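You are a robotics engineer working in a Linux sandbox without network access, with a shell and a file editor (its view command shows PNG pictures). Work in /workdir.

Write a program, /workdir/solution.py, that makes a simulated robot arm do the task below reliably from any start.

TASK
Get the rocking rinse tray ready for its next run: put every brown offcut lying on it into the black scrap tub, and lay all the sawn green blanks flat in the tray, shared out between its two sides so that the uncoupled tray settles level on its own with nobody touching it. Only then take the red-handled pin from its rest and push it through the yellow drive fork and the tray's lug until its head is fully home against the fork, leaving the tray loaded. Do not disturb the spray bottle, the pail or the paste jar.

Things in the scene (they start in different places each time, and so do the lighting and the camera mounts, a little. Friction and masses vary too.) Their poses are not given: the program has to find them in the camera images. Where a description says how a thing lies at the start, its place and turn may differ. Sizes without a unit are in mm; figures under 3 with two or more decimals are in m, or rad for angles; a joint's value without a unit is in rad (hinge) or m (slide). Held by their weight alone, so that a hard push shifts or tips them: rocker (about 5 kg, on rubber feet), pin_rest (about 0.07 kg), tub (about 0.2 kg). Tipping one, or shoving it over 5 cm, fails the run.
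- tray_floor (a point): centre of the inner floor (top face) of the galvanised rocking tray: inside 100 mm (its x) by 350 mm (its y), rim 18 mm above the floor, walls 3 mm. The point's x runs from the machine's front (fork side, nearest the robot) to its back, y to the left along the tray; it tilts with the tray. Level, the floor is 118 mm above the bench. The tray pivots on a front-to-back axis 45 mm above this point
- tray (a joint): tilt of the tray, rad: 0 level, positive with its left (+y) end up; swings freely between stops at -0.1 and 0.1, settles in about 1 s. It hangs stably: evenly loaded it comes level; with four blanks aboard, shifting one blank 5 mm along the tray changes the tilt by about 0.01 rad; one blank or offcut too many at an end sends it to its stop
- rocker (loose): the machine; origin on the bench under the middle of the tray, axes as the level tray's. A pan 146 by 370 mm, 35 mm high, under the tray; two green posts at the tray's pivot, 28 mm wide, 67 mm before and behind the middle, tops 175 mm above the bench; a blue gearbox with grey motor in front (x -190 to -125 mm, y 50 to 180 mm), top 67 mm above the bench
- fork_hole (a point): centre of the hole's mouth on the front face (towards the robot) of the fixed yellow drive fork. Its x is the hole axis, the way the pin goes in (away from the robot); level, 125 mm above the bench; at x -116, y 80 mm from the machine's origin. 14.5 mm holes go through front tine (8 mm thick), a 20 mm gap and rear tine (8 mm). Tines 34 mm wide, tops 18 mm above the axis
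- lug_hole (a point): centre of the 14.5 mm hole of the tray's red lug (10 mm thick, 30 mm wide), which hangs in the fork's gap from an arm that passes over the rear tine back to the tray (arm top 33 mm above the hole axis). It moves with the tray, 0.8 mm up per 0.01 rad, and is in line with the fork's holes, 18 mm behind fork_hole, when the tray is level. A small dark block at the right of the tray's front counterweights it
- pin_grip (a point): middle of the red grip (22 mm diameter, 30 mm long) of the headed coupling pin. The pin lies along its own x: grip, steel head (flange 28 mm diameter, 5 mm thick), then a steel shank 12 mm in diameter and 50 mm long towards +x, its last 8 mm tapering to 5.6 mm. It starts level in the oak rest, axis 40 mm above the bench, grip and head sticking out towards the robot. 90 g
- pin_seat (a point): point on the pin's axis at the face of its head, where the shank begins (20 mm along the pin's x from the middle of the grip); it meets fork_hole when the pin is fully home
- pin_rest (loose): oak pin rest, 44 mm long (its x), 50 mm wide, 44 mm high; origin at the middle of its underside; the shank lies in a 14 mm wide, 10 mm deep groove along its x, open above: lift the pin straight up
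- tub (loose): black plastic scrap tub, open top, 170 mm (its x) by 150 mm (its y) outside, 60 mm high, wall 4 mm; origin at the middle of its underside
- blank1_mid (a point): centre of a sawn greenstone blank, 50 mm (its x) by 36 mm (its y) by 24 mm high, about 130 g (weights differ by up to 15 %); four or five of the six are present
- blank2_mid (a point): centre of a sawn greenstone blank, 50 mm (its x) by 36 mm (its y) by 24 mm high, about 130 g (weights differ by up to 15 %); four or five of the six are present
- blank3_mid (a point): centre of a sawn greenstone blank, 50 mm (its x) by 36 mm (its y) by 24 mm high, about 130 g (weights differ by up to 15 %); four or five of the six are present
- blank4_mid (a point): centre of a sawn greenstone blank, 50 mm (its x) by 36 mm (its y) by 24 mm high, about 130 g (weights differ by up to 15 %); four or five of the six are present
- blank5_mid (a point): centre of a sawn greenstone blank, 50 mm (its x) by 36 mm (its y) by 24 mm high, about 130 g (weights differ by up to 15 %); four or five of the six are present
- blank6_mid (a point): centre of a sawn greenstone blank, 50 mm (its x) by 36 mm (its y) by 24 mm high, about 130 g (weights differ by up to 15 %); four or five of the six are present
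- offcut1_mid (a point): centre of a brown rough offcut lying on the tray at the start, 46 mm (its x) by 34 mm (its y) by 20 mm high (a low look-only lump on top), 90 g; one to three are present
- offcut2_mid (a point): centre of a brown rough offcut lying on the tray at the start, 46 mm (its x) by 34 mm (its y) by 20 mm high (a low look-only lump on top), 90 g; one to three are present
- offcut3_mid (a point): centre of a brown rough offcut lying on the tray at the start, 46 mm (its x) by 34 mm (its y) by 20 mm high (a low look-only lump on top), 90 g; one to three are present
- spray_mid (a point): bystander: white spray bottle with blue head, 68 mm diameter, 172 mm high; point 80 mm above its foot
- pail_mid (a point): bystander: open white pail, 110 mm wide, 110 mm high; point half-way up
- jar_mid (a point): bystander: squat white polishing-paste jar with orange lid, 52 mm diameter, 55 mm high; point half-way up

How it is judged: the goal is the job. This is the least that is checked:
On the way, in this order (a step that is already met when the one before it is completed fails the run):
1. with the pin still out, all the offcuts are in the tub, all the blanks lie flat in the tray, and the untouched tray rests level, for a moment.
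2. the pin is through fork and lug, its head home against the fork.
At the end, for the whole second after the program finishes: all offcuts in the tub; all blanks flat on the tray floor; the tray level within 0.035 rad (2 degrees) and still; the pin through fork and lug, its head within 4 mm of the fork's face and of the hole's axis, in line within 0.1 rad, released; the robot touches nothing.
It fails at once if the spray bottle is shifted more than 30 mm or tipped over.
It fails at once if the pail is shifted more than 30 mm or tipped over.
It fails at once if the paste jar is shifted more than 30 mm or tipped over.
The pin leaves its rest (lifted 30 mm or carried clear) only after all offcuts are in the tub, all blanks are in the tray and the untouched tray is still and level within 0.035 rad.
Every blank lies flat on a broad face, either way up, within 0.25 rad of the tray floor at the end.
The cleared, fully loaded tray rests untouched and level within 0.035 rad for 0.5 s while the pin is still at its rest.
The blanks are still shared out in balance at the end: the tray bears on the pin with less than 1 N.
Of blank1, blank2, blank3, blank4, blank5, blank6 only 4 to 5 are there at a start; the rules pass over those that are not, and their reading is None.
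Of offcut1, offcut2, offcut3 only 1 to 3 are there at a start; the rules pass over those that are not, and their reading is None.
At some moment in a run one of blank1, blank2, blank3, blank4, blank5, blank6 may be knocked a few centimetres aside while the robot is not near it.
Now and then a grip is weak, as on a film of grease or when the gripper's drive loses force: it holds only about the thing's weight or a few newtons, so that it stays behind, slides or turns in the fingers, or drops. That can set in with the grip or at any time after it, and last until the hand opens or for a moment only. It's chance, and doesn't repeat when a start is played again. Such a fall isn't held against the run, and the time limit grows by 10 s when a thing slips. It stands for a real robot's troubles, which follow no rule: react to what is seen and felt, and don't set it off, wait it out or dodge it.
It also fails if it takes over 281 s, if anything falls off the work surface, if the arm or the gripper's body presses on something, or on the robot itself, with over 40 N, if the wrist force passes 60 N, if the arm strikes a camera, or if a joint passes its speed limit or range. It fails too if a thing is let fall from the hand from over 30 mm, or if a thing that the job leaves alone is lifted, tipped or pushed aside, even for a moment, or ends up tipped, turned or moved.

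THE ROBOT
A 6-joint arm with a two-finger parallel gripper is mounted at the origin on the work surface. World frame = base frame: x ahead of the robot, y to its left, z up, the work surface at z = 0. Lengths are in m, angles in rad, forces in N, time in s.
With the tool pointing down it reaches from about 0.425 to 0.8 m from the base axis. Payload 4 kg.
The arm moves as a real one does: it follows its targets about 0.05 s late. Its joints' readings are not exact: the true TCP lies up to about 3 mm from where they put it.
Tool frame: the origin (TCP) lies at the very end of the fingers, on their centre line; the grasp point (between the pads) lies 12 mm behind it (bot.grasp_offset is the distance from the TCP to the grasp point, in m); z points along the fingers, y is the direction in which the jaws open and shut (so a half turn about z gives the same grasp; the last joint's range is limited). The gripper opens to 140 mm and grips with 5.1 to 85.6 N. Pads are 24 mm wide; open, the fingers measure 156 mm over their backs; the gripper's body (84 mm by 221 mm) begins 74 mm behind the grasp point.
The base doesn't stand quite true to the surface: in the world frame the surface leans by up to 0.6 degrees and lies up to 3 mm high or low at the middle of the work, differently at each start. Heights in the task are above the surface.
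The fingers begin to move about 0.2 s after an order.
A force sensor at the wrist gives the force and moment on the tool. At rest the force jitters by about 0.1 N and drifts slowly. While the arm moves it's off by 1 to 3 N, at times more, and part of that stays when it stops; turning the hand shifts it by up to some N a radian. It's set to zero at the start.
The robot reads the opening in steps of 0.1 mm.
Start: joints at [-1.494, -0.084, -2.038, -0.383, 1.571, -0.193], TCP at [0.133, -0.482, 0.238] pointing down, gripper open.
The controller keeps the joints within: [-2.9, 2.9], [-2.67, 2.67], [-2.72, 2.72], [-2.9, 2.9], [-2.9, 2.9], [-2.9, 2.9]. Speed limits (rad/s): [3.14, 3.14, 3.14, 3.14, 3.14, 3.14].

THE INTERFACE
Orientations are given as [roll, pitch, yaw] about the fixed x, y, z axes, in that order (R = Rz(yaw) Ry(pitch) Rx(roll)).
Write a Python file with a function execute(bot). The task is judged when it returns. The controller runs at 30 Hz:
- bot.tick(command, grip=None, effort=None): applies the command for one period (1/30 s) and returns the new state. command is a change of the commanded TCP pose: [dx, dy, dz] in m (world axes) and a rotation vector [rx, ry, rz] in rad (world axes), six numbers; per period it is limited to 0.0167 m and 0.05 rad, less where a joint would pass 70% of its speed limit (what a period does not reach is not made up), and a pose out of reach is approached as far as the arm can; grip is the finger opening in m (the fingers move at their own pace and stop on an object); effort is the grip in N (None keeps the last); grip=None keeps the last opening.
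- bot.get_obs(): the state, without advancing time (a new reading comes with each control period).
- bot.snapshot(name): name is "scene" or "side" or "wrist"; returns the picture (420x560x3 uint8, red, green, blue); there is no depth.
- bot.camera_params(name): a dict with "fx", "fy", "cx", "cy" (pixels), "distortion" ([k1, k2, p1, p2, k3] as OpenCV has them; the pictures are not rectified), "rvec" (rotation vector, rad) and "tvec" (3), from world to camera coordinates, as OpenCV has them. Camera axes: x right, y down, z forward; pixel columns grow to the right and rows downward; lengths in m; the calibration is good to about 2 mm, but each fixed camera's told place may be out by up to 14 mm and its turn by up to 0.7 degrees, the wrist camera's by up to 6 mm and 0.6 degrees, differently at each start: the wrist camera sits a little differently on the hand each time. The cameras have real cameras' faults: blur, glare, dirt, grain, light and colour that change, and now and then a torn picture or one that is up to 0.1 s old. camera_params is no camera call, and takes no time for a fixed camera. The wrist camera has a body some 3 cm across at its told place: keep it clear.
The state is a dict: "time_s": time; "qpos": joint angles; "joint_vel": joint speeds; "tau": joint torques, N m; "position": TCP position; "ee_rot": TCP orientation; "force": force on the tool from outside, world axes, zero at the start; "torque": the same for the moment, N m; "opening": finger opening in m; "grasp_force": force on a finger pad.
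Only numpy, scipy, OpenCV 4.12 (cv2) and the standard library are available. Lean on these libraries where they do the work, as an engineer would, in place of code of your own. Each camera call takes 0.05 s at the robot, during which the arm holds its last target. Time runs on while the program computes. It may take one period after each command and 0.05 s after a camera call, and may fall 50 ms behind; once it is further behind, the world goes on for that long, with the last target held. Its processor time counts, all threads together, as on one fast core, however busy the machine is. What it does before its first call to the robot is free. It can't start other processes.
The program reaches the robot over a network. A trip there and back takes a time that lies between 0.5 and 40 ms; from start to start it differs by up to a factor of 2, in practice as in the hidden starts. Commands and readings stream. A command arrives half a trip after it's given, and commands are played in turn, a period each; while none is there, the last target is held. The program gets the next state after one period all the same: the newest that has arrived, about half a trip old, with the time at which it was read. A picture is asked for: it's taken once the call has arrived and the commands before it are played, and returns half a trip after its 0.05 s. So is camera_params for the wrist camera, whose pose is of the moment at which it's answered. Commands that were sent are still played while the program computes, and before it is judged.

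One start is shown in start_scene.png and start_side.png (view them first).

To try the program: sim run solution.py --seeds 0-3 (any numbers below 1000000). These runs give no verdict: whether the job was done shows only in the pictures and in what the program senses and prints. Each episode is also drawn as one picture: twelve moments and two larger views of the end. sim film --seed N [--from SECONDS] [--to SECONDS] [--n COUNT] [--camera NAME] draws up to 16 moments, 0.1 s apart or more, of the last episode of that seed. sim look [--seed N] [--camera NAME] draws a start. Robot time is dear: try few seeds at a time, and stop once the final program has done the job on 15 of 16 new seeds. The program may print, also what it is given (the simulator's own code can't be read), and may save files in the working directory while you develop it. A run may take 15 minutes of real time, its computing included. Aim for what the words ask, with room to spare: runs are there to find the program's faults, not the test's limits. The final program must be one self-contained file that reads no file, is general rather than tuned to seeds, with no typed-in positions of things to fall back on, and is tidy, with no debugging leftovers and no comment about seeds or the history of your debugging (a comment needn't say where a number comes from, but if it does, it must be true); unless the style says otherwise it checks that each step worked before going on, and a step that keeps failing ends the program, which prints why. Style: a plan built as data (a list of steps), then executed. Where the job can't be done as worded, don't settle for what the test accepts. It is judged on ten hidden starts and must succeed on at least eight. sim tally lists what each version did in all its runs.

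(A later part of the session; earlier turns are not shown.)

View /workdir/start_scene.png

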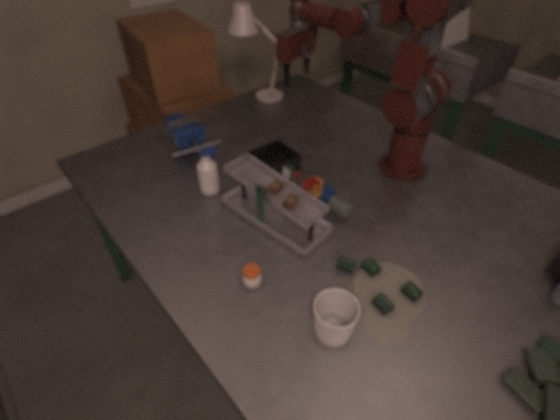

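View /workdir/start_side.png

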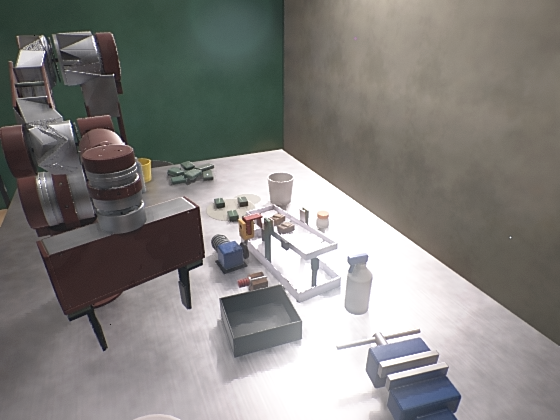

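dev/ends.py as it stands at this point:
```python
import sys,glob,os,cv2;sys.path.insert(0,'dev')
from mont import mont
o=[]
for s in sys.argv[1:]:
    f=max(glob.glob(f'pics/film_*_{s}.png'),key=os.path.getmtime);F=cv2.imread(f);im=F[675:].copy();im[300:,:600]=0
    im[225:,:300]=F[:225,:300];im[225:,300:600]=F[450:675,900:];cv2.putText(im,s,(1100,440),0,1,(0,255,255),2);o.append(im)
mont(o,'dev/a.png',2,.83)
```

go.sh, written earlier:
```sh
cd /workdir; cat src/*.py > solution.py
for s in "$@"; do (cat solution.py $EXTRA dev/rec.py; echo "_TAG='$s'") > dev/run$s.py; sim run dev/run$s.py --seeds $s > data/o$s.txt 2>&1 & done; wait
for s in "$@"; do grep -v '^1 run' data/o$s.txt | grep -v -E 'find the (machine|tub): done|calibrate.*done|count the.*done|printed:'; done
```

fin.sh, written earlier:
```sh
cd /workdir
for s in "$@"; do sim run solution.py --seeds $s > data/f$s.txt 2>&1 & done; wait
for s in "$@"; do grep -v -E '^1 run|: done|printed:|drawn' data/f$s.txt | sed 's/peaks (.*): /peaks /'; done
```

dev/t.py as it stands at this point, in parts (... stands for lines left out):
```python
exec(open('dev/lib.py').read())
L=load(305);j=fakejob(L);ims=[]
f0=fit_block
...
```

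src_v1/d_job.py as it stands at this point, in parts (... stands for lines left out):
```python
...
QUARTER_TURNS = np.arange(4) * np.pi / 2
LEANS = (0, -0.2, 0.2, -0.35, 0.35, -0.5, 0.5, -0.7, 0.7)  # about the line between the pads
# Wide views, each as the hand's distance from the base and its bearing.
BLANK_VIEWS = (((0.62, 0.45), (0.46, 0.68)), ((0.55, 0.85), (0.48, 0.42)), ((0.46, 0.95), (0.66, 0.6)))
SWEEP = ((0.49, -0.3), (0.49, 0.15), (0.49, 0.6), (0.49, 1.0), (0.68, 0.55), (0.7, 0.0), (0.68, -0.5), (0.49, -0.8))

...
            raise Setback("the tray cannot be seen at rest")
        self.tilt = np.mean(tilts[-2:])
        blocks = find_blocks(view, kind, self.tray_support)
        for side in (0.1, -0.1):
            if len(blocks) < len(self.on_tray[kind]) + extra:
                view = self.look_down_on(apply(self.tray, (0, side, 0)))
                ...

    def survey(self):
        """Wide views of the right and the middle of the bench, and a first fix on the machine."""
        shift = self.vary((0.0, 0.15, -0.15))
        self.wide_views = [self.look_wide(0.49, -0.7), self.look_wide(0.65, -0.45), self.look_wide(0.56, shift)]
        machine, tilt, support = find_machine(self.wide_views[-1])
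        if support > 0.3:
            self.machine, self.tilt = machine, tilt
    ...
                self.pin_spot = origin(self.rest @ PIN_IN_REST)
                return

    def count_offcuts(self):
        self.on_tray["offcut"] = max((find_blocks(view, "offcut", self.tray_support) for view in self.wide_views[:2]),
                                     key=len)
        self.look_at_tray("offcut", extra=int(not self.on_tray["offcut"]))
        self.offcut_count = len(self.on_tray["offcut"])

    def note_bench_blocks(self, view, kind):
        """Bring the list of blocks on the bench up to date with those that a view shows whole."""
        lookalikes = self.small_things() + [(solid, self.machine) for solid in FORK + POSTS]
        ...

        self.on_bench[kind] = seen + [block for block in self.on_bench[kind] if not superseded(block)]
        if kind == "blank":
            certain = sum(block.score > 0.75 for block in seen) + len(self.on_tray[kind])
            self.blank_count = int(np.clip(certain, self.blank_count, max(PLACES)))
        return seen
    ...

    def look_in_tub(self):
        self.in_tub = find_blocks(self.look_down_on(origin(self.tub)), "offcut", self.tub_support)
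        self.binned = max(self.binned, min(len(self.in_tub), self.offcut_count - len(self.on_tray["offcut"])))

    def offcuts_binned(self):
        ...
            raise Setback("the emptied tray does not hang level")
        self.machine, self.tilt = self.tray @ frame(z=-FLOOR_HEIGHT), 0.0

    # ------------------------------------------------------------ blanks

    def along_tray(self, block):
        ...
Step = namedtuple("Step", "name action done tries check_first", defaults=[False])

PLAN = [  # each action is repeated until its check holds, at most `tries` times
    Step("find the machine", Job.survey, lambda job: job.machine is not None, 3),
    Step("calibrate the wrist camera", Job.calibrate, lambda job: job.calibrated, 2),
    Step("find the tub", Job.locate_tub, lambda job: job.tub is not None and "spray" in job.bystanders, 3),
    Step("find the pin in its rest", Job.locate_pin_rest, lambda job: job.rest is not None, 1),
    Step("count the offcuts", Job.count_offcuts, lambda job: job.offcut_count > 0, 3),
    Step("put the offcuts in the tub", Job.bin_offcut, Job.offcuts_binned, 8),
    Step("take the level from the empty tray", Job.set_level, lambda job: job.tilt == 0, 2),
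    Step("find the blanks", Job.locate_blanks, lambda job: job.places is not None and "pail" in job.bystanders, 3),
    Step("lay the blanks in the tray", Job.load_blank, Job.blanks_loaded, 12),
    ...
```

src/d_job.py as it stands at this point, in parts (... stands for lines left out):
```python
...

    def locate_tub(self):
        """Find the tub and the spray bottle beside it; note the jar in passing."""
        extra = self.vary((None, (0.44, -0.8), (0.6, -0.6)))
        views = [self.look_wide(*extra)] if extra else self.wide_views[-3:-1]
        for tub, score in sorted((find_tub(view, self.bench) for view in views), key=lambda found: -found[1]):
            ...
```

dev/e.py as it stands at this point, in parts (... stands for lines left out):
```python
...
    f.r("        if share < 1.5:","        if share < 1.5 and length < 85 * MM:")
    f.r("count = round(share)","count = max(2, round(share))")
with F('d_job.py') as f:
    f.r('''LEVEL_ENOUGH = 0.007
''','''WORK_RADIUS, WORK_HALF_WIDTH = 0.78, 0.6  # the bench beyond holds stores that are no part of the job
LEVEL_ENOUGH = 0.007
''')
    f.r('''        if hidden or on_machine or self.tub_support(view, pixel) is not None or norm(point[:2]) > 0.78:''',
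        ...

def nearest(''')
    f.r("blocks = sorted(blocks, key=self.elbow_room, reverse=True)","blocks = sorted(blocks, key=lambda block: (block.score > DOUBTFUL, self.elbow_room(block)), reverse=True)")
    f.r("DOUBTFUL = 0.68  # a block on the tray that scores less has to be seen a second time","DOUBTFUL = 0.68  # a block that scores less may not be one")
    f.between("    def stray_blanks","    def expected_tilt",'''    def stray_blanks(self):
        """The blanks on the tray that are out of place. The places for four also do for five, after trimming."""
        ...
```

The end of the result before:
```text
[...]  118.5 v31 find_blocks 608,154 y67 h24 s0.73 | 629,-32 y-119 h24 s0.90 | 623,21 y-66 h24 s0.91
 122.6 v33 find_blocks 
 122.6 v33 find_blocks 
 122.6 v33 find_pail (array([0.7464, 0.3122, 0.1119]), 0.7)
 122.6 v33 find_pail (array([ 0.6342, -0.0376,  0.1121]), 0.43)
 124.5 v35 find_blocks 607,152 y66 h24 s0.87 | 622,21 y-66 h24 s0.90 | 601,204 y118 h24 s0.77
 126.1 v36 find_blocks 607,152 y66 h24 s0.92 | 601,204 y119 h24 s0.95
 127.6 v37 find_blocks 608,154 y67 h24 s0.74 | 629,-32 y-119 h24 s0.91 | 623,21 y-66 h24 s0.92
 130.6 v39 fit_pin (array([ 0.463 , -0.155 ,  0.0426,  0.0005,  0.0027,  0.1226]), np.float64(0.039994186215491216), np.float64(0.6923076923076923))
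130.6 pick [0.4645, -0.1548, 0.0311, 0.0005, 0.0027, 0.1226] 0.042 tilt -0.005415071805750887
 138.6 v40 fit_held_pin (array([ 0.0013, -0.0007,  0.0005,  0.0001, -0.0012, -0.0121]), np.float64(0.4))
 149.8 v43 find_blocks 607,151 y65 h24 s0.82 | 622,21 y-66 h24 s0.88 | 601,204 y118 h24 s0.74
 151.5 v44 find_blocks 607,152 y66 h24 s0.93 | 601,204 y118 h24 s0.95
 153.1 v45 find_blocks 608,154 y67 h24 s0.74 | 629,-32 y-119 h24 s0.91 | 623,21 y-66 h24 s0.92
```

```bash
cd /workdir && cat src/*.py > solution.py; awk 'length>120' solution.py; md5sum solution.py; bash dev/fin.sh 400 401 402 403; python3 dev/ends.py 400 401 402 403; cp dev/a.png dev/b.png; bash dev/fin.sh 404 405 406 407; python3 dev/ends.py 404 405 406 407
```

View /workdir/dev/b.png

View /workdir/dev/a.png

```text
0456e553f6a81168bcf4730f3fe33069  solution.py
seed 400: ran (17.66 s)
  peaks {'wrist_N': 2.05, 'joint_speed': 0.36}
    Stopped: could not find the machine: its check never held.
seed 401: ran (74.24 s, 5.53 s of it while the program computed)
  peaks {'wrist_N': 7.63, 'joint_speed': 0.7}
     63.4 s  put the offcuts in the tub: it slipped out of the fingers
     71.5 s  take the level from the empty tray: the emptied tray does not hang level
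     72.4 s  take the level from the empty tray: the emptied tray does not hang level
    Stopped: could not take the level from the empty tray: the emptied tray does not hang level.
seed 402: ran (131.83 s, 4.43 s of it while the program computed)
  peaks {'wrist_N': 9.22, 'joint_speed': 0.6}
    Ready: 1 offcut(s) in the tub, 4 blanks in the tray, tilt -0.000 rad, pin 0.4 mm from home.
seed 403: ran (173.86 s, 6.0 s of it while the program computed)
  peaks {'wrist_N': 9.34, 'joint_speed': 0.64}
     66.5 s  lay the blanks in the tray: it slipped out of the fingers
    Ready: 3 offcut(s) in the tub, 5 blanks in the tray, tilt -0.009 rad, pin 1.4 mm from home.
seed 404: ran (165.14 s, 6.26 s of it while the program computed)
  peaks {'wrist_N': 10.27, 'joint_speed': 0.64}
     82.8 s  lay the blanks in the tray: it slipped out of the fingers
    Ready: 2 offcut(s) in the tub, 5 blanks in the tray, tilt -0.004 rad, pin 1.1 mm from home.
seed 405: ran (157.08 s, 5.69 s of it while the program computed)
  peaks {'wrist_N': 11.93, 'joint_speed': 0.59}
     46.0 s  put the offcuts in the tub: it slipped out of the fingers
     53.5 s  put the offcuts in the tub: it slipped out of the fingers
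    Ready: 3 offcut(s) in the tub, 4 blanks in the tray, tilt -0.001 rad, pin 1.2 mm from home.
seed 406: ran (167.72 s, 5.22 s of it while the program computed)
  peaks {'wrist_N': 10.77, 'joint_speed': 0.58}
    109.3 s  lay the blanks in the tray: it slipped out of the fingers
    Ready: 3 offcut(s) in the tub, 4 blanks in the tray, tilt -0.001 rad, pin 1.0 mm from home.
seed 407: ran (127.39 s, 3.98 s of it while the program computed)
  peaks {'wrist_N': 9.93, 'joint_speed': 0.7}
    Ready: 1 offcut(s) in the tub, 4 blanks in the tray, tilt -0.002 rad, pin 0.7 mm from home.
```

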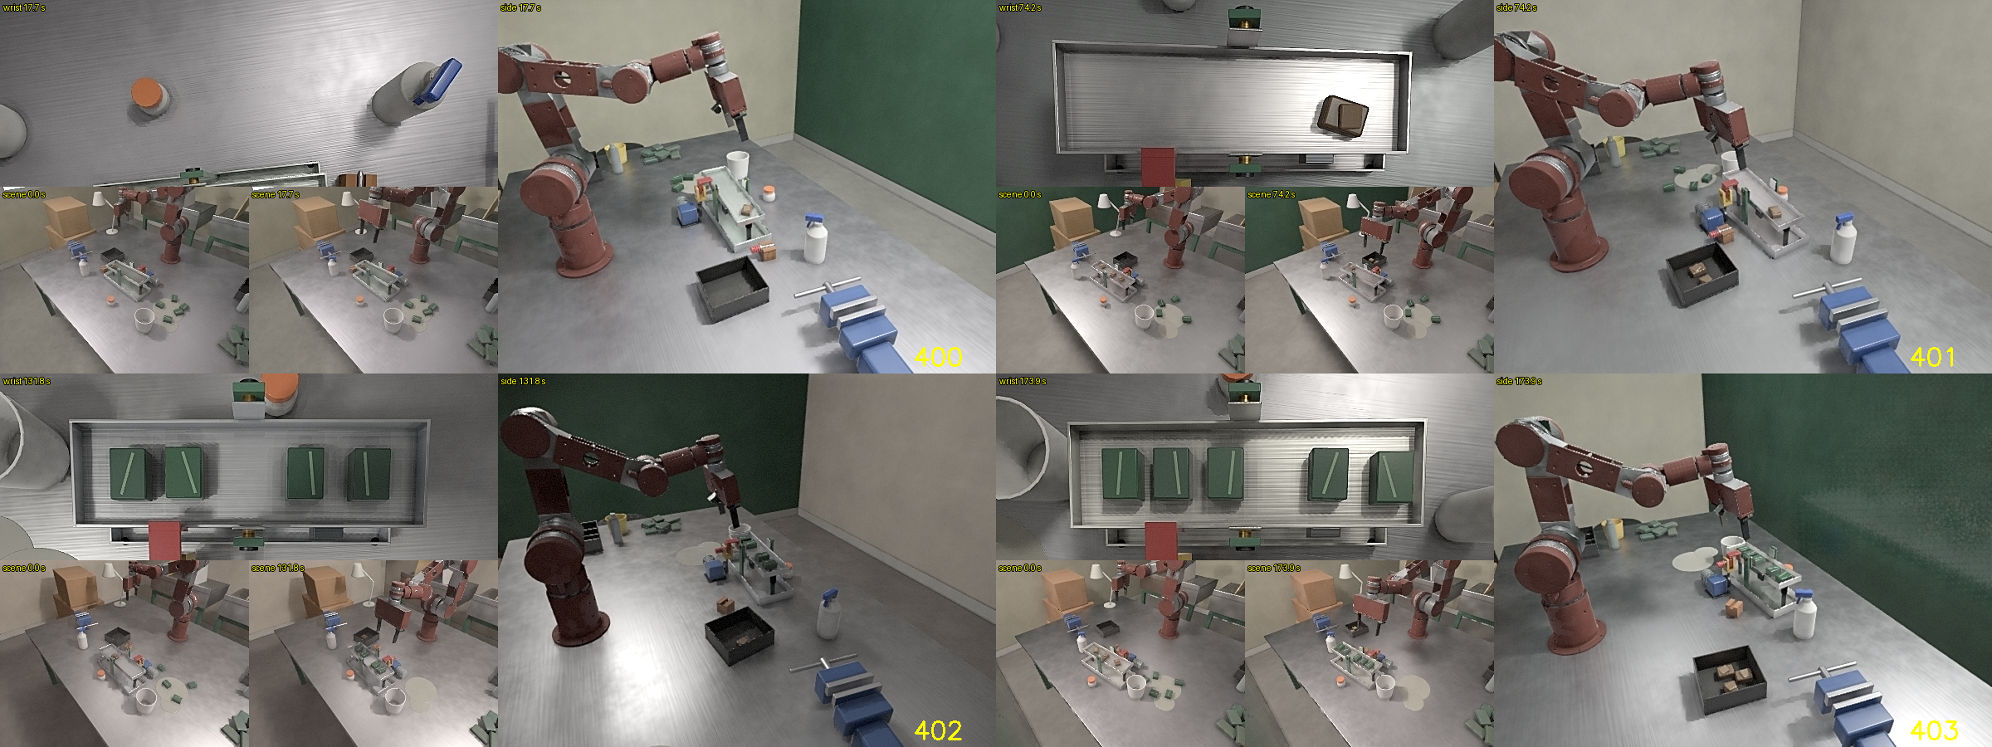

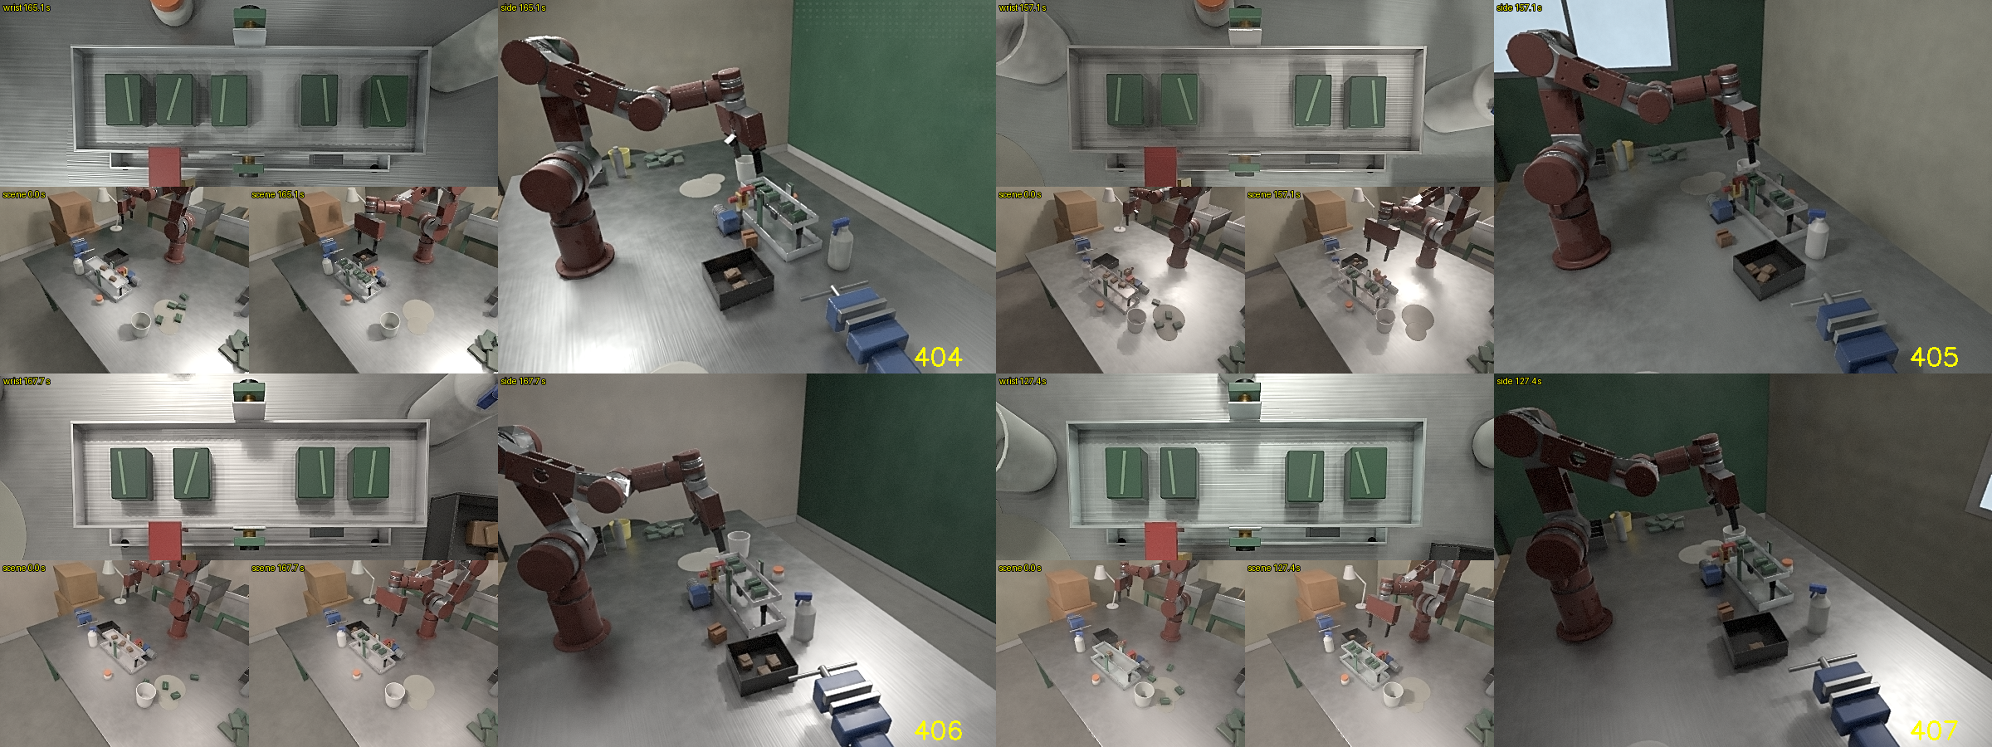

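```bash
cd /workdir && cp dev/short.py dev/s2.py; echo 'PLAN=PLAN[:7]' >> dev/s2.py; EXTRA=dev/s2.py bash dev/go.sh 400 401 | grep -v '^     *[~Ft]'; cat data/r400.txt; grep -v measure_tilt data/r401.txt; cat > dev/t.py <<'E'
exec(open('dev/lib.py').read())
L=load(400);ims=[L['views'][i]['img'][...,::-1] for i in (2,5,8)]
L=load(401);n=len(L['views']);ims+=[cv2.putText(L['views'][i]['img'][...,::-1].copy(),str(i),(10,400),0,1,(0,255,255),2) for i in [3,4]+list(range(7,n))][:13]
ims+=[ims[0]*0]*(16-len(ims))
cv2.imwrite('dev/a.png',np.vstack([np.hstack(ims[i:i+4]) for i in range(0,16,4)]))
E
python3 dev/t.py
```

View /workdir/dev/a.png

```text
seed 400: ran (17.62 s)
  peaks (forces smoothed over 0.04 s; joint_speed as a share of its limit): {'wrist_N': 2.05, 'joint_speed': 0.36}
    Stopped: could not find the machine: its check never held.
seed 400 drawn, picture: /workdir/pics/film_94_400.png
seed 401: ran (72.96 s, 5.02 s of it while the program computed)
  peaks (forces smoothed over 0.04 s; joint_speed as a share of its limit): {'wrist_N': 8.94, 'joint_speed': 0.7}
     19.6 s  find the pin in its rest: done
     71.3 s  put the offcuts in the tub: done
     71.3 s  take the level from the empty tray: done
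    Traceback (most recent call last):
    TypeError: unsupported operand type(s) for /: 'NoneType' and 'float'
seed 401 drawn, picture: /workdir/pics/film_93_401.png
   5.7 v2 find_machine (False, 0.0, 0.0)
  11.1 v5 find_machine (False, 0.0, 0.0)
  16.3 v8 find_machine (False, 0.0, 0.0)
   6.6 v2 find_machine (array([ 0.6179, -0.1336,  0.0029,  0.    ,  0.    ,  0.1095]), -0.0012, 0.61)
  14.0 v5 fit_mount (array([ 0.6159, -0.1347, -0.0005,  0.0015, -0.0015,  0.1062]), -0.0004, 0.58)
  14.0 v5 find_tub (array([ 0.328 , -0.2949, -0.0011,  0.    ,  0.    ,  0.    ]), 0.56)
  14.0 v5 find_tub (array([ 0.5665, -0.6151, -0.0013,  0.    ,  0.    ,  1.4835]), 0.49)
  16.5 v6 find_tub (array([ 0.3248, -0.2985, -0.0011,  0.    ,  0.    ,  0.0873]), 0.79)
  17.9 v7 find_tub (array([ 0.3228, -0.3011, -0.0011,  0.    ,  0.    ,  0.0873]), 0.68)
  19.6 v8 find_tub (array([ 0.6216, -0.242 , -0.0006,  0.    ,  0.    ,  0.0873]), 0.54)
  19.6 v8 fit_pin_rest (array([ 0.4645, -0.1568, -0.0008,  0.    ,  0.    ,  0.0907]), np.float64(0.8076923076923077))
  19.6 v8 fit_pin_rest (array([ 0.4657, -0.1569, -0.0008,  0.    ,  0.    ,  0.0813]), np.float64(0.7692307692307693))
  19.6 v8 fit_pin_rest (array([ 0.4652, -0.1568, -0.0008,  0.    ,  0.    ,  0.1068]), np.float64(0.8461538461538461))
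  19.6 v8 fit_pin_rest (array([ 0.4643, -0.1697, -0.0008,  0.    ,  0.    ,  0.0472]), np.float64(0.38461538461538464))
  19.6 v8 find_blocks 604,-41 y94 h20 s0.85 | 616,-116 y19 h20 s0.89
  19.6 v8 find_blocks 602,-46 y90 h20 s0.83 | 615,-116 y19 h20 s0.90 | 600,-221 y-84 h46 s0.67
  21.9 v10 find_blocks 603,-44 y91 h20 s0.85 | 615,-116 y19 h20 s0.92
  23.7 v11 find_blocks 604,-41 y95 h20 s0.89 | 617,-115 y20 h20 s0.64
  25.3 v12 find_blocks 612,-245 y-109 h20 s0.88 | 618,-122 y13 h20 s0.80
25.3 pick [0.6151, -0.1158, 0.1221, 0.0015, -0.0016, 0.2068] 0.054000000000000006 tilt 0.00010585920212255694
  36.7 v13 find_blocks 407,-328 y-170 h34 s0.64 | 329,-332 y-166 h20 s0.87
  38.9 v15 find_blocks 603,-42 y94 h20 s0.88
  40.6 v16 find_blocks 604,-40 y95 h20 s0.90
  42.2 v17 find_blocks 614,-245 y-110 h20 s0.89
42.2 pick [0.6034, -0.0414, 0.1239, 0.0198, 0.0043, -0.181] 0.066 tilt 0.018615662762402577
  53.7 v18 find_blocks 403,-328 y-173 h34 s0.68 | 322,-271 y-107 h20 s0.91 | 329,-331 y-168 h20 s0.85
  56.0 v20 find_blocks 
  57.5 v21 find_blocks 
  59.3 v22 find_blocks 613,-241 y-109 h20 s0.84
59.3 pick [0.6134, -0.2405, 0.1111, 0.0978, 0.0273, -0.18] 0.066 tilt 0.1
  68.9 v23 find_blocks 402,-326 y-180 h34 s0.65 | 367,-294 y-146 h20 s0.83 | 322,-271 y-119 h20 s0.87 | 329,-332 y-180 h20 s0.86
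  71.3 v25 find_blocks
```

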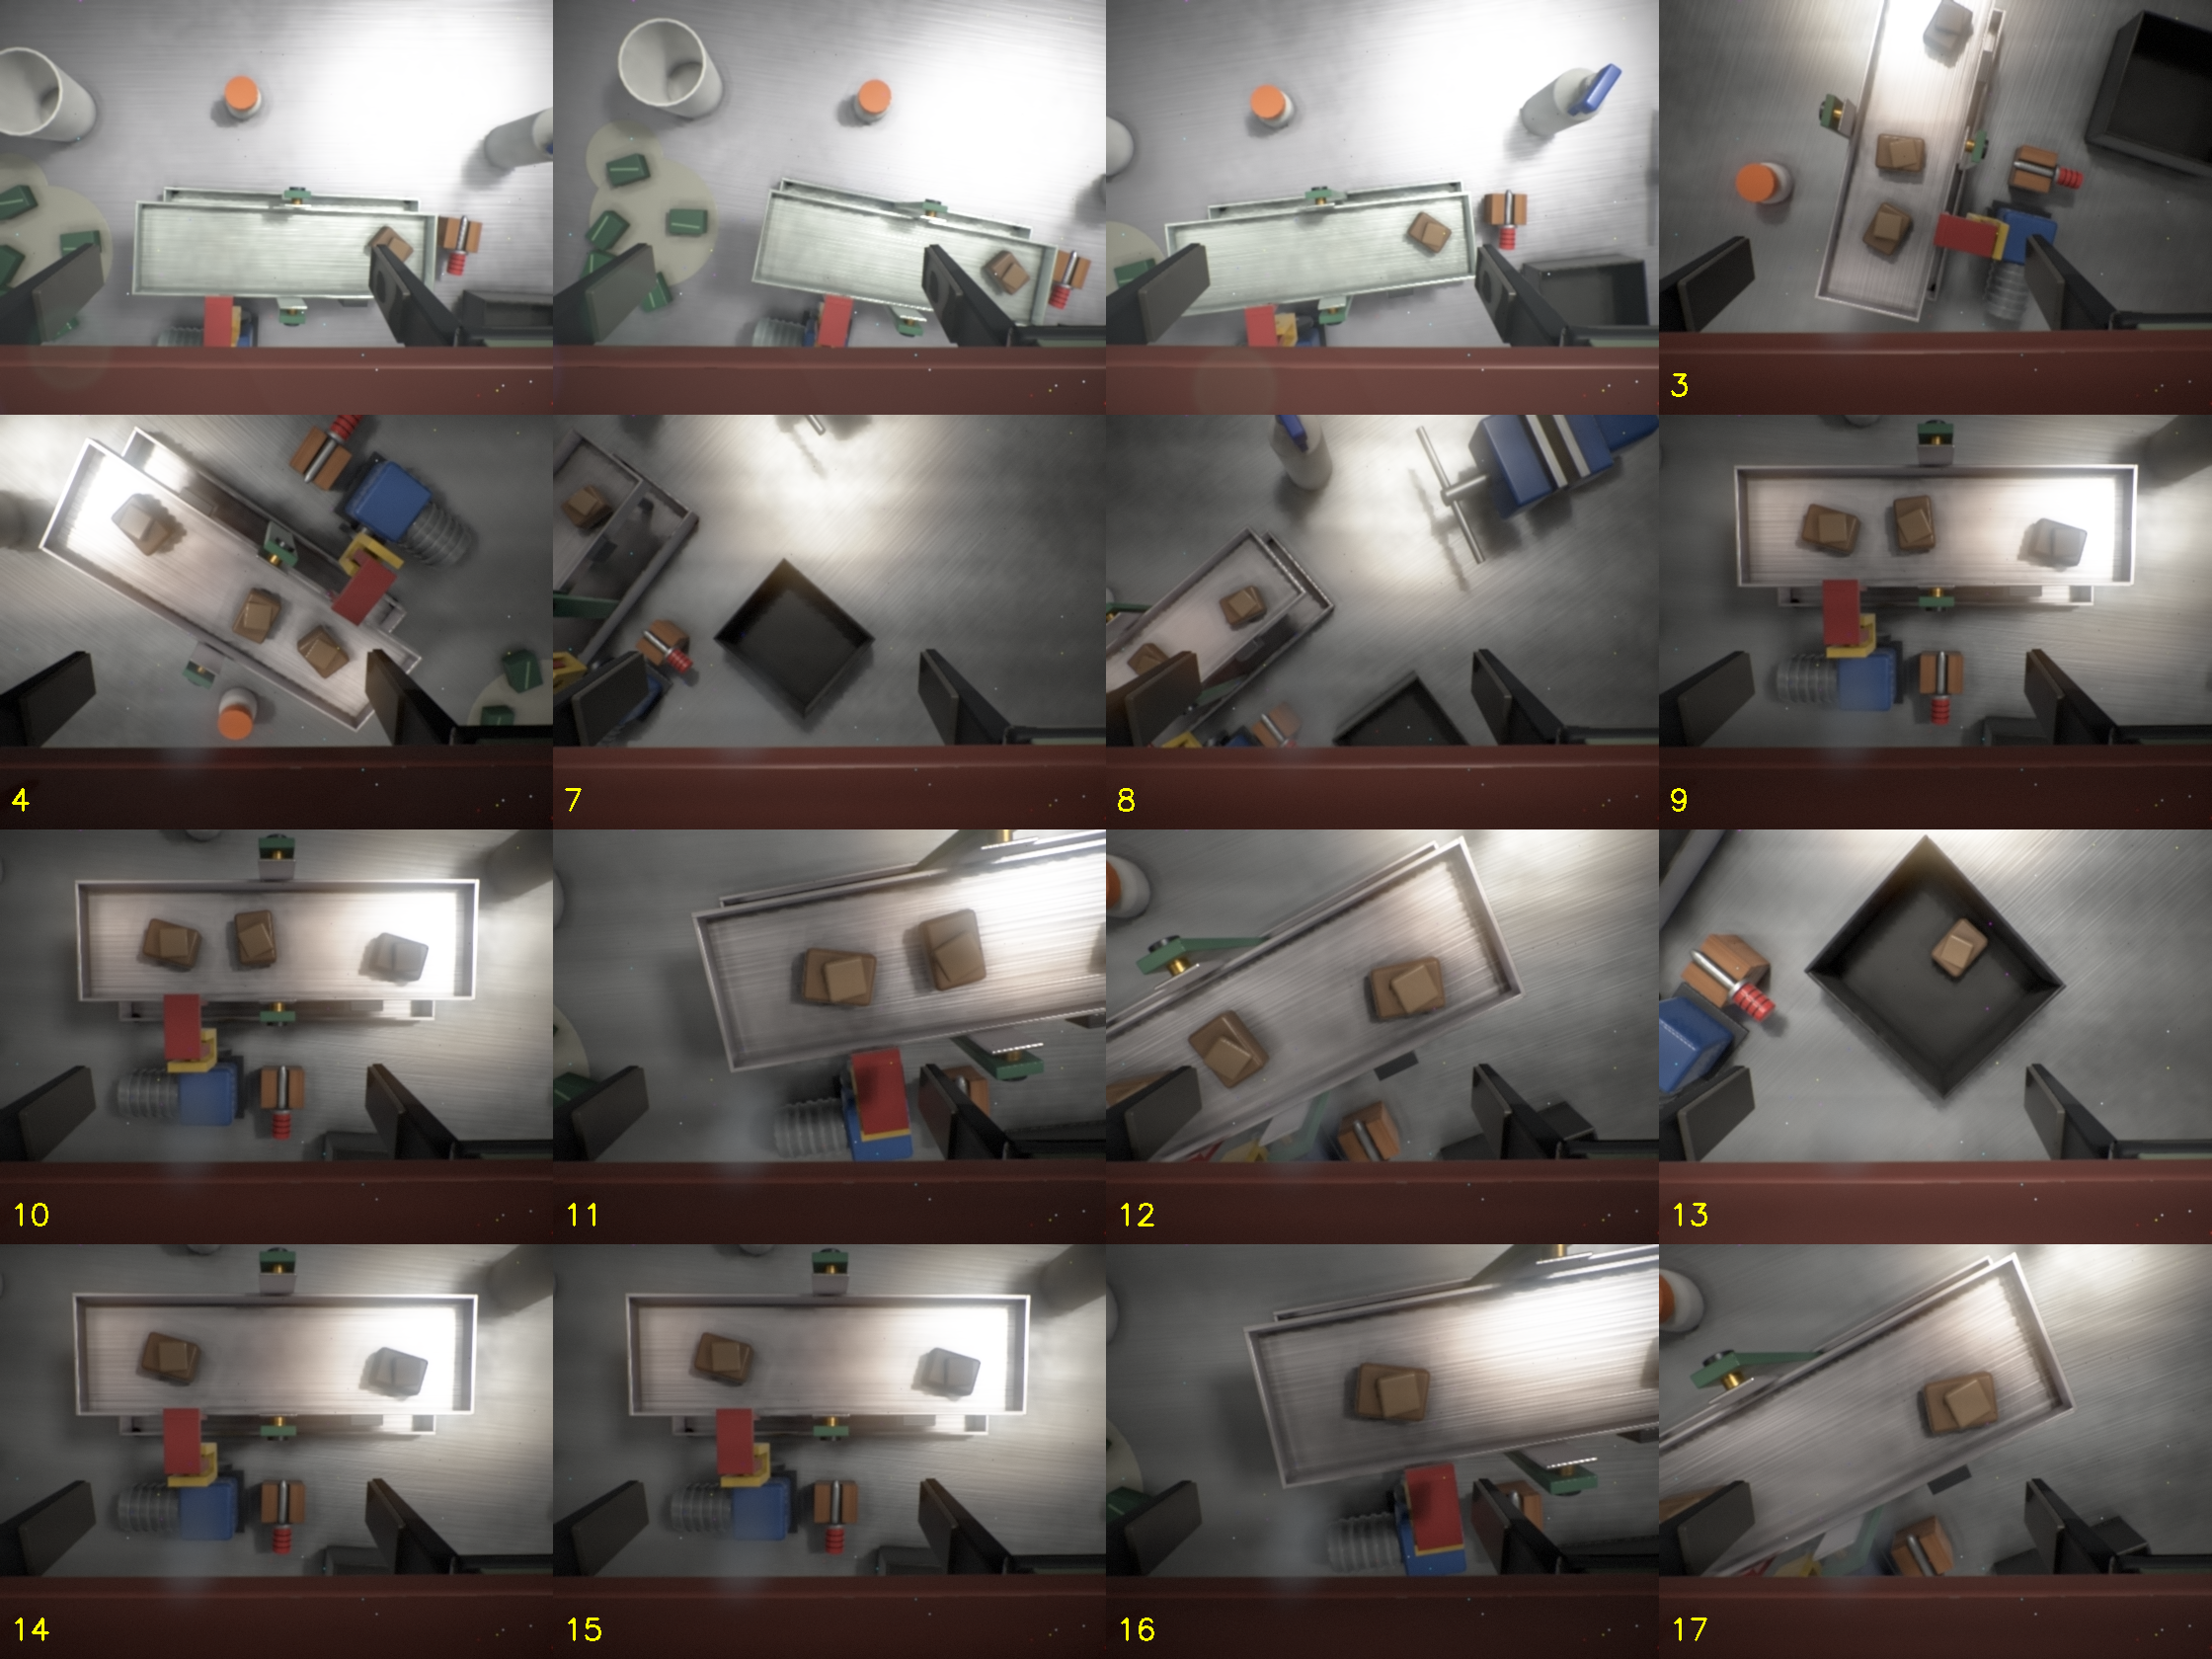

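```bash
cd /workdir && cat > dev/e.py <<'E'
exec(open('dev/ed.py').read())
with F('d_job.py') as f:
    f.r('''BLANK_VIEWS = ''','''MACHINE_VIEWS = ((0.5, 0.0), (0.44, 0.12), (0.58, -0.12), (0.47, -0.15))
TUB_VIEWS = (None, (0.68, -0.3), (0.44, -0.8), (0.66, -0.62), (0.58, -0.45))  # at first, those already taken
BLANK_VIEWS = ''')
    f.between("        shift = self.vary((0.0, 0.15","        machine, tilt, support = find_machine",'''        right = self.wide_views[:2] or [self.look_wide(0.47, -0.7), self.look_wide(0.65, -0.45)]
        self.wide_views = right + [self.look_wide(*self.vary(MACHINE_VIEWS))]
''')
    f.r("self.vary((None, (0.44, -0.8), (0.6, -0.6)))","self.vary(TUB_VIEWS)")
    f.r("job.machine is not None, 3)","job.machine is not None, 4)")
    f.r('"spray" in job.bystanders, 3)','"spray" in job.bystanders, 5)')
    f.r("for side in (0.1, -0.1):","for side in (0.1, -0.1, 0.0):")
    f.between("    def count_offcuts","    def note_bench",'''    def count_offcuts(self):
        self.look_at_tray("offcut", extra=MOST_OFFCUTS)
        self.offcut_count = min(len(self.on_tray["offcut"]), MOST_OFFCUTS)

''')
    f.r("LEVEL_ENOUGH = 0.007\n","LEVEL_ENOUGH, EMPTY_TILT = 0.007, 0.025\nMOST_OFFCUTS = 3\n")
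    f.between("        self.binned = max(self.binned","    # ------------------------------------------------------------ blanks",'''        certain = sum(block.flat or block.score > CERTAIN for block in self.in_tub)
        self.binned = max(self.binned, min(certain, self.offcut_count - len(self.on_tray["offcut"])))

    def missing_offcuts(self):
        return max(self.offcut_count - self.binned - len(self.on_tray["offcut"]), 0)

    def offcuts_binned(self):
        self.look_at_tray("offcut", steady=0.002, extra=self.missing_offcuts())
        if not self.on_tray["offcut"] and abs(self.tilt) > EMPTY_TILT:
            self.look_at_tray("offcut", steady=0.002, extra=1)
        if self.missing_offcuts():
            self.look_in_tub()
        return not self.on_tray["offcut"] and not self.missing_offcuts()

    def set_level(self):
        """The empty tray hangs level, and shows the machine's roll better than the machine's own edges do."""
        if abs(self.tilt) > EMPTY_TILT:
            raise Setback("the emptied tray does not hang level")
        self.machine, self.tilt = self.tray @ frame(z=-FLOOR_HEIGHT), 0.0

''')
    f.r("job.tilt == 0, 2)","job.tilt == 0, 1)")
    f.r("DOUBTFUL = 0.68  # a block that scores less may not be one","DOUBTFUL, CERTAIN = 0.68, 0.75  # scores of a block's fit to a picture")
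    f.r("block.score > 0.75 for block in seen","block.score > CERTAIN for block in seen")
E
python3 dev/e.py; cat > dev/scr.py <<'E'
def _dry(j):
    out=[f"m {_p6(j.machine)[[0,1,5]].round(2)} tub {origin(j.tub)[:2].round(2)} rest {_p6(j.rest)[[0,1,5]].round(2)} off {j.offcut_count} bl {len(j.on_bench['blank'])} jar {j.jar is not None}"]
    class Stop(Exception):pass
    def pick(pose,g,**k): raise Stop(g)
    j.pick=pick;j.pull_clear=lambda b:out.append('PULL')
    def go(n,f):
        try:f()
        except Stop as e: return e.args[0]
        except Setback as e: out.append(f'{n}: {e}')
    go('bin',j.bin_offcut);j.on_tray['offcut']=[];j.tilt=-.1
    for b in j.on_bench['blank']:
        j.next_on_bench=lambda k:b
        for p in (.125,-.135):
            j.places=np.array([p]*5);go('lay',j.load_blank)
    j.tilt=0;j.measure_pin=lambda:j.rest@PIN_IN_REST
    g=go('pin',j.take_pin)
    if g: out.append(f"fork {j.suits_fork(g.hold)} lean {_p6(g.hold@DOWN)[4]:.2f}")
    print('DRY',*out);j.pin_gap=0
PLAN=PLAN[:5]+[PLAN[7],Step('dry',_dry,lambda j:True,1)]
E
bash dev/go.sh 400 401; for b in "500 501 502 503" "504 505 506 507" "508 509 510 511" "512 513 514 515" "516 517 518 519" "520 521 522 523"; do EXTRA=dev/scr.py bash dev/go.sh $b | grep -E 'ran|DRY|Stop|Error'; done
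```

```text
seed 400: ran (130.06 s, 5.35 s of it while the program computed)
  peaks (forces smoothed over 0.04 s; joint_speed as a share of its limit): {'wrist_N': 3.73, 'joint_speed': 0.61}
     12.4 s  find the pin in its rest: done
     32.5 s  put the offcuts in the tub: done
     32.5 s  take the level from the empty tray: done
     36.0 s  find the blanks: done
    108.4 s  lay the blanks in the tray: done
    118.2 s  balance the tray: done
    121.5 s  take the pin: the pin lies where it cannot be gripped
    124.9 s  take the pin: the pin lies where it cannot be gripped
    128.2 s  take the pin: the pin lies where it cannot be gripped
    Stopped: could not take the pin: the pin lies where it cannot be gripped.
seed 400 drawn, picture: /workdir/pics/film_96_400.png
seed 401: ran (201.93 s, 8.69 s of it while the program computed)
  peaks (forces smoothed over 0.04 s; joint_speed as a share of its limit): {'wrist_N': 11.69, 'joint_speed': 0.7}
     22.3 s  find the pin in its rest: done
     75.3 s  put the offcuts in the tub: done
     75.3 s  take the level from the empty tray: done
     79.2 s  find the blanks: done
    152.0 s  lay the blanks in the tray: done
    172.2 s  balance the tray: done
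    180.5 s  take the pin: done
    191.2 s  push the pin home: done
    200.4 s  leave the tray loaded and level: done
    Ready: 3 offcut(s) in the tub, 4 blanks in the tray, tilt -0.003 rad, pin 0.6 mm from home.
seed 401 drawn, picture: /workdir/pics/film_95_401.png
seed 500: ran (25.13 s, 2.26 s of it while the program computed)
    DRY m [ 0.62 -0.07 -0.03] tub [ 0.49 -0.44] rest [ 0.44 -0.18  0.3 ] off 2 bl 4 jar True fork True lean 0.00
seed 501: ran (26.47 s, 2.62 s of it while the program computed)
    DRY m [ 0.62 -0.07  0.01] tub [ 0.35 -0.33] rest [ 0.48 -0.15  0.07] off 2 bl 5 jar True fork True lean 0.00
seed 502: ran (21.44 s, 2.17 s of it while the program computed)
    DRY m [ 0.66 -0.03 -0.01] tub [ 0.4  -0.32] rest [ 0.49 -0.13  0.74] off 3 bl 5 jar True fork True lean 0.00
seed 503: ran (25.82 s, 2.46 s of it while the program computed)
    DRY m [ 0.58 -0.05  0.  ] tub [ 0.43 -0.44] rest [ 0.38 -0.27 -0.02] off 1 bl 5 jar True PULL PULL fork True lean 0.15
seed 504: ran (26.07 s, 1.98 s of it while the program computed)
    DRY m [ 0.59 -0.11  0.06] tub [ 0.56 -0.44] rest [ 0.42 -0.24  0.37] off 1 bl 4 jar True fork True lean 0.00
seed 505: ran (20.84 s, 2.17 s of it while the program computed)
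    DRY m [ 0.66 -0.06  0.15] tub [ 0.47 -0.49] rest [ 0.46 -0.15 -0.45] off 3 bl 4 jar False fork True lean 0.00
seed 506: ran (24.77 s, 2.18 s of it while the program computed)
    DRY m [ 0.68 -0.01 -0.06] tub [ 0.58 -0.38] rest [ 0.51 -0.25 -0.66] off 1 bl 5 jar True fork True lean 0.00
seed 507: ran (22.91 s, 2.77 s of it while the program computed)
    DRY m [ 0.68  0.07 -0.  ] tub [ 0.49 -0.35] rest [ 0.56 -0.17 -0.32] off 3 bl 5 jar True fork True lean 0.00
seed 508: ran (26.11 s, 2.13 s of it while the program computed)
    DRY m [ 0.71 -0.11 -0.1 ] tub [ 0.46 -0.34] rest [ 0.48 -0.08  0.46] off 2 bl 4 jar True fork True lean 0.00
seed 509: ran (21.11 s, 2.54 s of it while the program computed)
    DRY m [ 0.68 -0.05  0.05] tub [ 0.5  -0.39] rest [ 0.55 -0.22 -0.2 ] off 3 bl 4 jar False PULL PULL fork True lean 0.00
seed 510: ran (22.28 s, 2.53 s of it while the program computed)
    DRY m [ 0.57 -0.07 -0.03] tub [ 0.52 -0.39] rest [ 0.43 -0.19  0.17] off 3 bl 4 jar True fork True lean 0.15
seed 511: ran (26.08 s, 2.49 s of it while the program computed)
    DRY m [0.65 0.03 0.11] tub [ 0.56 -0.36] rest [ 0.51 -0.23 -0.18] off 1 bl 5 jar True fork True lean 0.00
seed 512: ran (21.72 s, 2.22 s of it while the program computed)
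    DRY m [ 0.69 -0.08 -0.07] tub [ 0.38 -0.29] rest [ 0.56 -0.1   0.35] off 3 bl 5 jar True fork True lean 0.00
seed 513: ran (26.42 s, 2.57 s of it while the program computed)
    DRY m [ 0.61 -0.09 -0.03] tub [ 0.51 -0.39] rest [ 0.47 -0.16 -0.22] off 2 bl 5 jar True fork True lean 0.00
seed 514: ran (20.57 s, 2.38 s of it while the program computed)
    DRY m [ 0.68  0.03 -0.03] tub [ 0.4  -0.48] rest [ 0.54 -0.19 -0.35] off 3 bl 5 jar False fork True lean 0.00
seed 515: ran (21.88 s, 2.52 s of it while the program computed)
    DRY m [ 0.61 -0.18  0.13] tub [ 0.44 -0.49] rest [ 0.4  -0.24 -0.25] off 3 bl 5 jar False fork True lean 0.00
seed 516: ran (24.68 s, 2.15 s of it while the program computed)
    DRY m [ 0.69  0.01 -0.01] tub [ 0.38 -0.47] rest [ 0.46 -0.06  0.48] off 2 bl 4 jar True lay: there is nowhere to put it down lay: there is nowhere to put it down fork True lean 0.00
seed 517: ran (20.58 s, 2.46 s of it while the program computed)
    DRY m [ 0.69  0.02 -0.1 ] tub [ 0.44 -0.41] rest [ 0.53 -0.14  0.14] off 3 bl 5 jar True fork True lean 0.00
seed 518: ran (21.96 s, 2.19 s of it while the program computed)
    DRY m [ 0.6  -0.09  0.07] tub [ 0.34 -0.33] rest [ 0.46 -0.2  -0.36] off 3 bl 5 jar False fork True lean 0.00
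seed 519: ran (23.64 s, 2.53 s of it while the program computed)
    DRY m [ 0.6  -0.05 -0.02] tub [ 0.43 -0.41] rest [ 0.46 -0.24 -0.32] off 3 bl 5 jar True fork True lean 0.00
seed 520: ran (21.73 s, 2.39 s of it while the program computed)
    DRY m [ 0.7  -0.06 -0.06] tub [ 0.35 -0.3 ] rest [ 0.51 -0.09  0.07] off 3 bl 4 jar True fork True lean 0.00
seed 521: ran (24.42 s, 2.38 s of it while the program computed)
    DRY m [ 0.56  0.07 -0.13] tub [ 0.41 -0.45] rest [ 0.53 -0.24 -0.42] off 3 bl 4 jar True fork True lean 0.00
seed 522: ran (24.37 s, 2.19 s of it while the program computed)
    DRY m [ 0.57  0.02 -0.09] tub [ 0.36 -0.42] rest [ 0.45 -0.11 -0.12] off 1 bl 4 jar True fork True lean 0.00
seed 523: ran (20.29 s, 2.18 s of it while the program computed)
    DRY m [0.71 0.02 0.03] tub [ 0.4  -0.44] rest [ 0.51 -0.2   0.02] off 3 bl 4 jar True fork True lean 0.00
```

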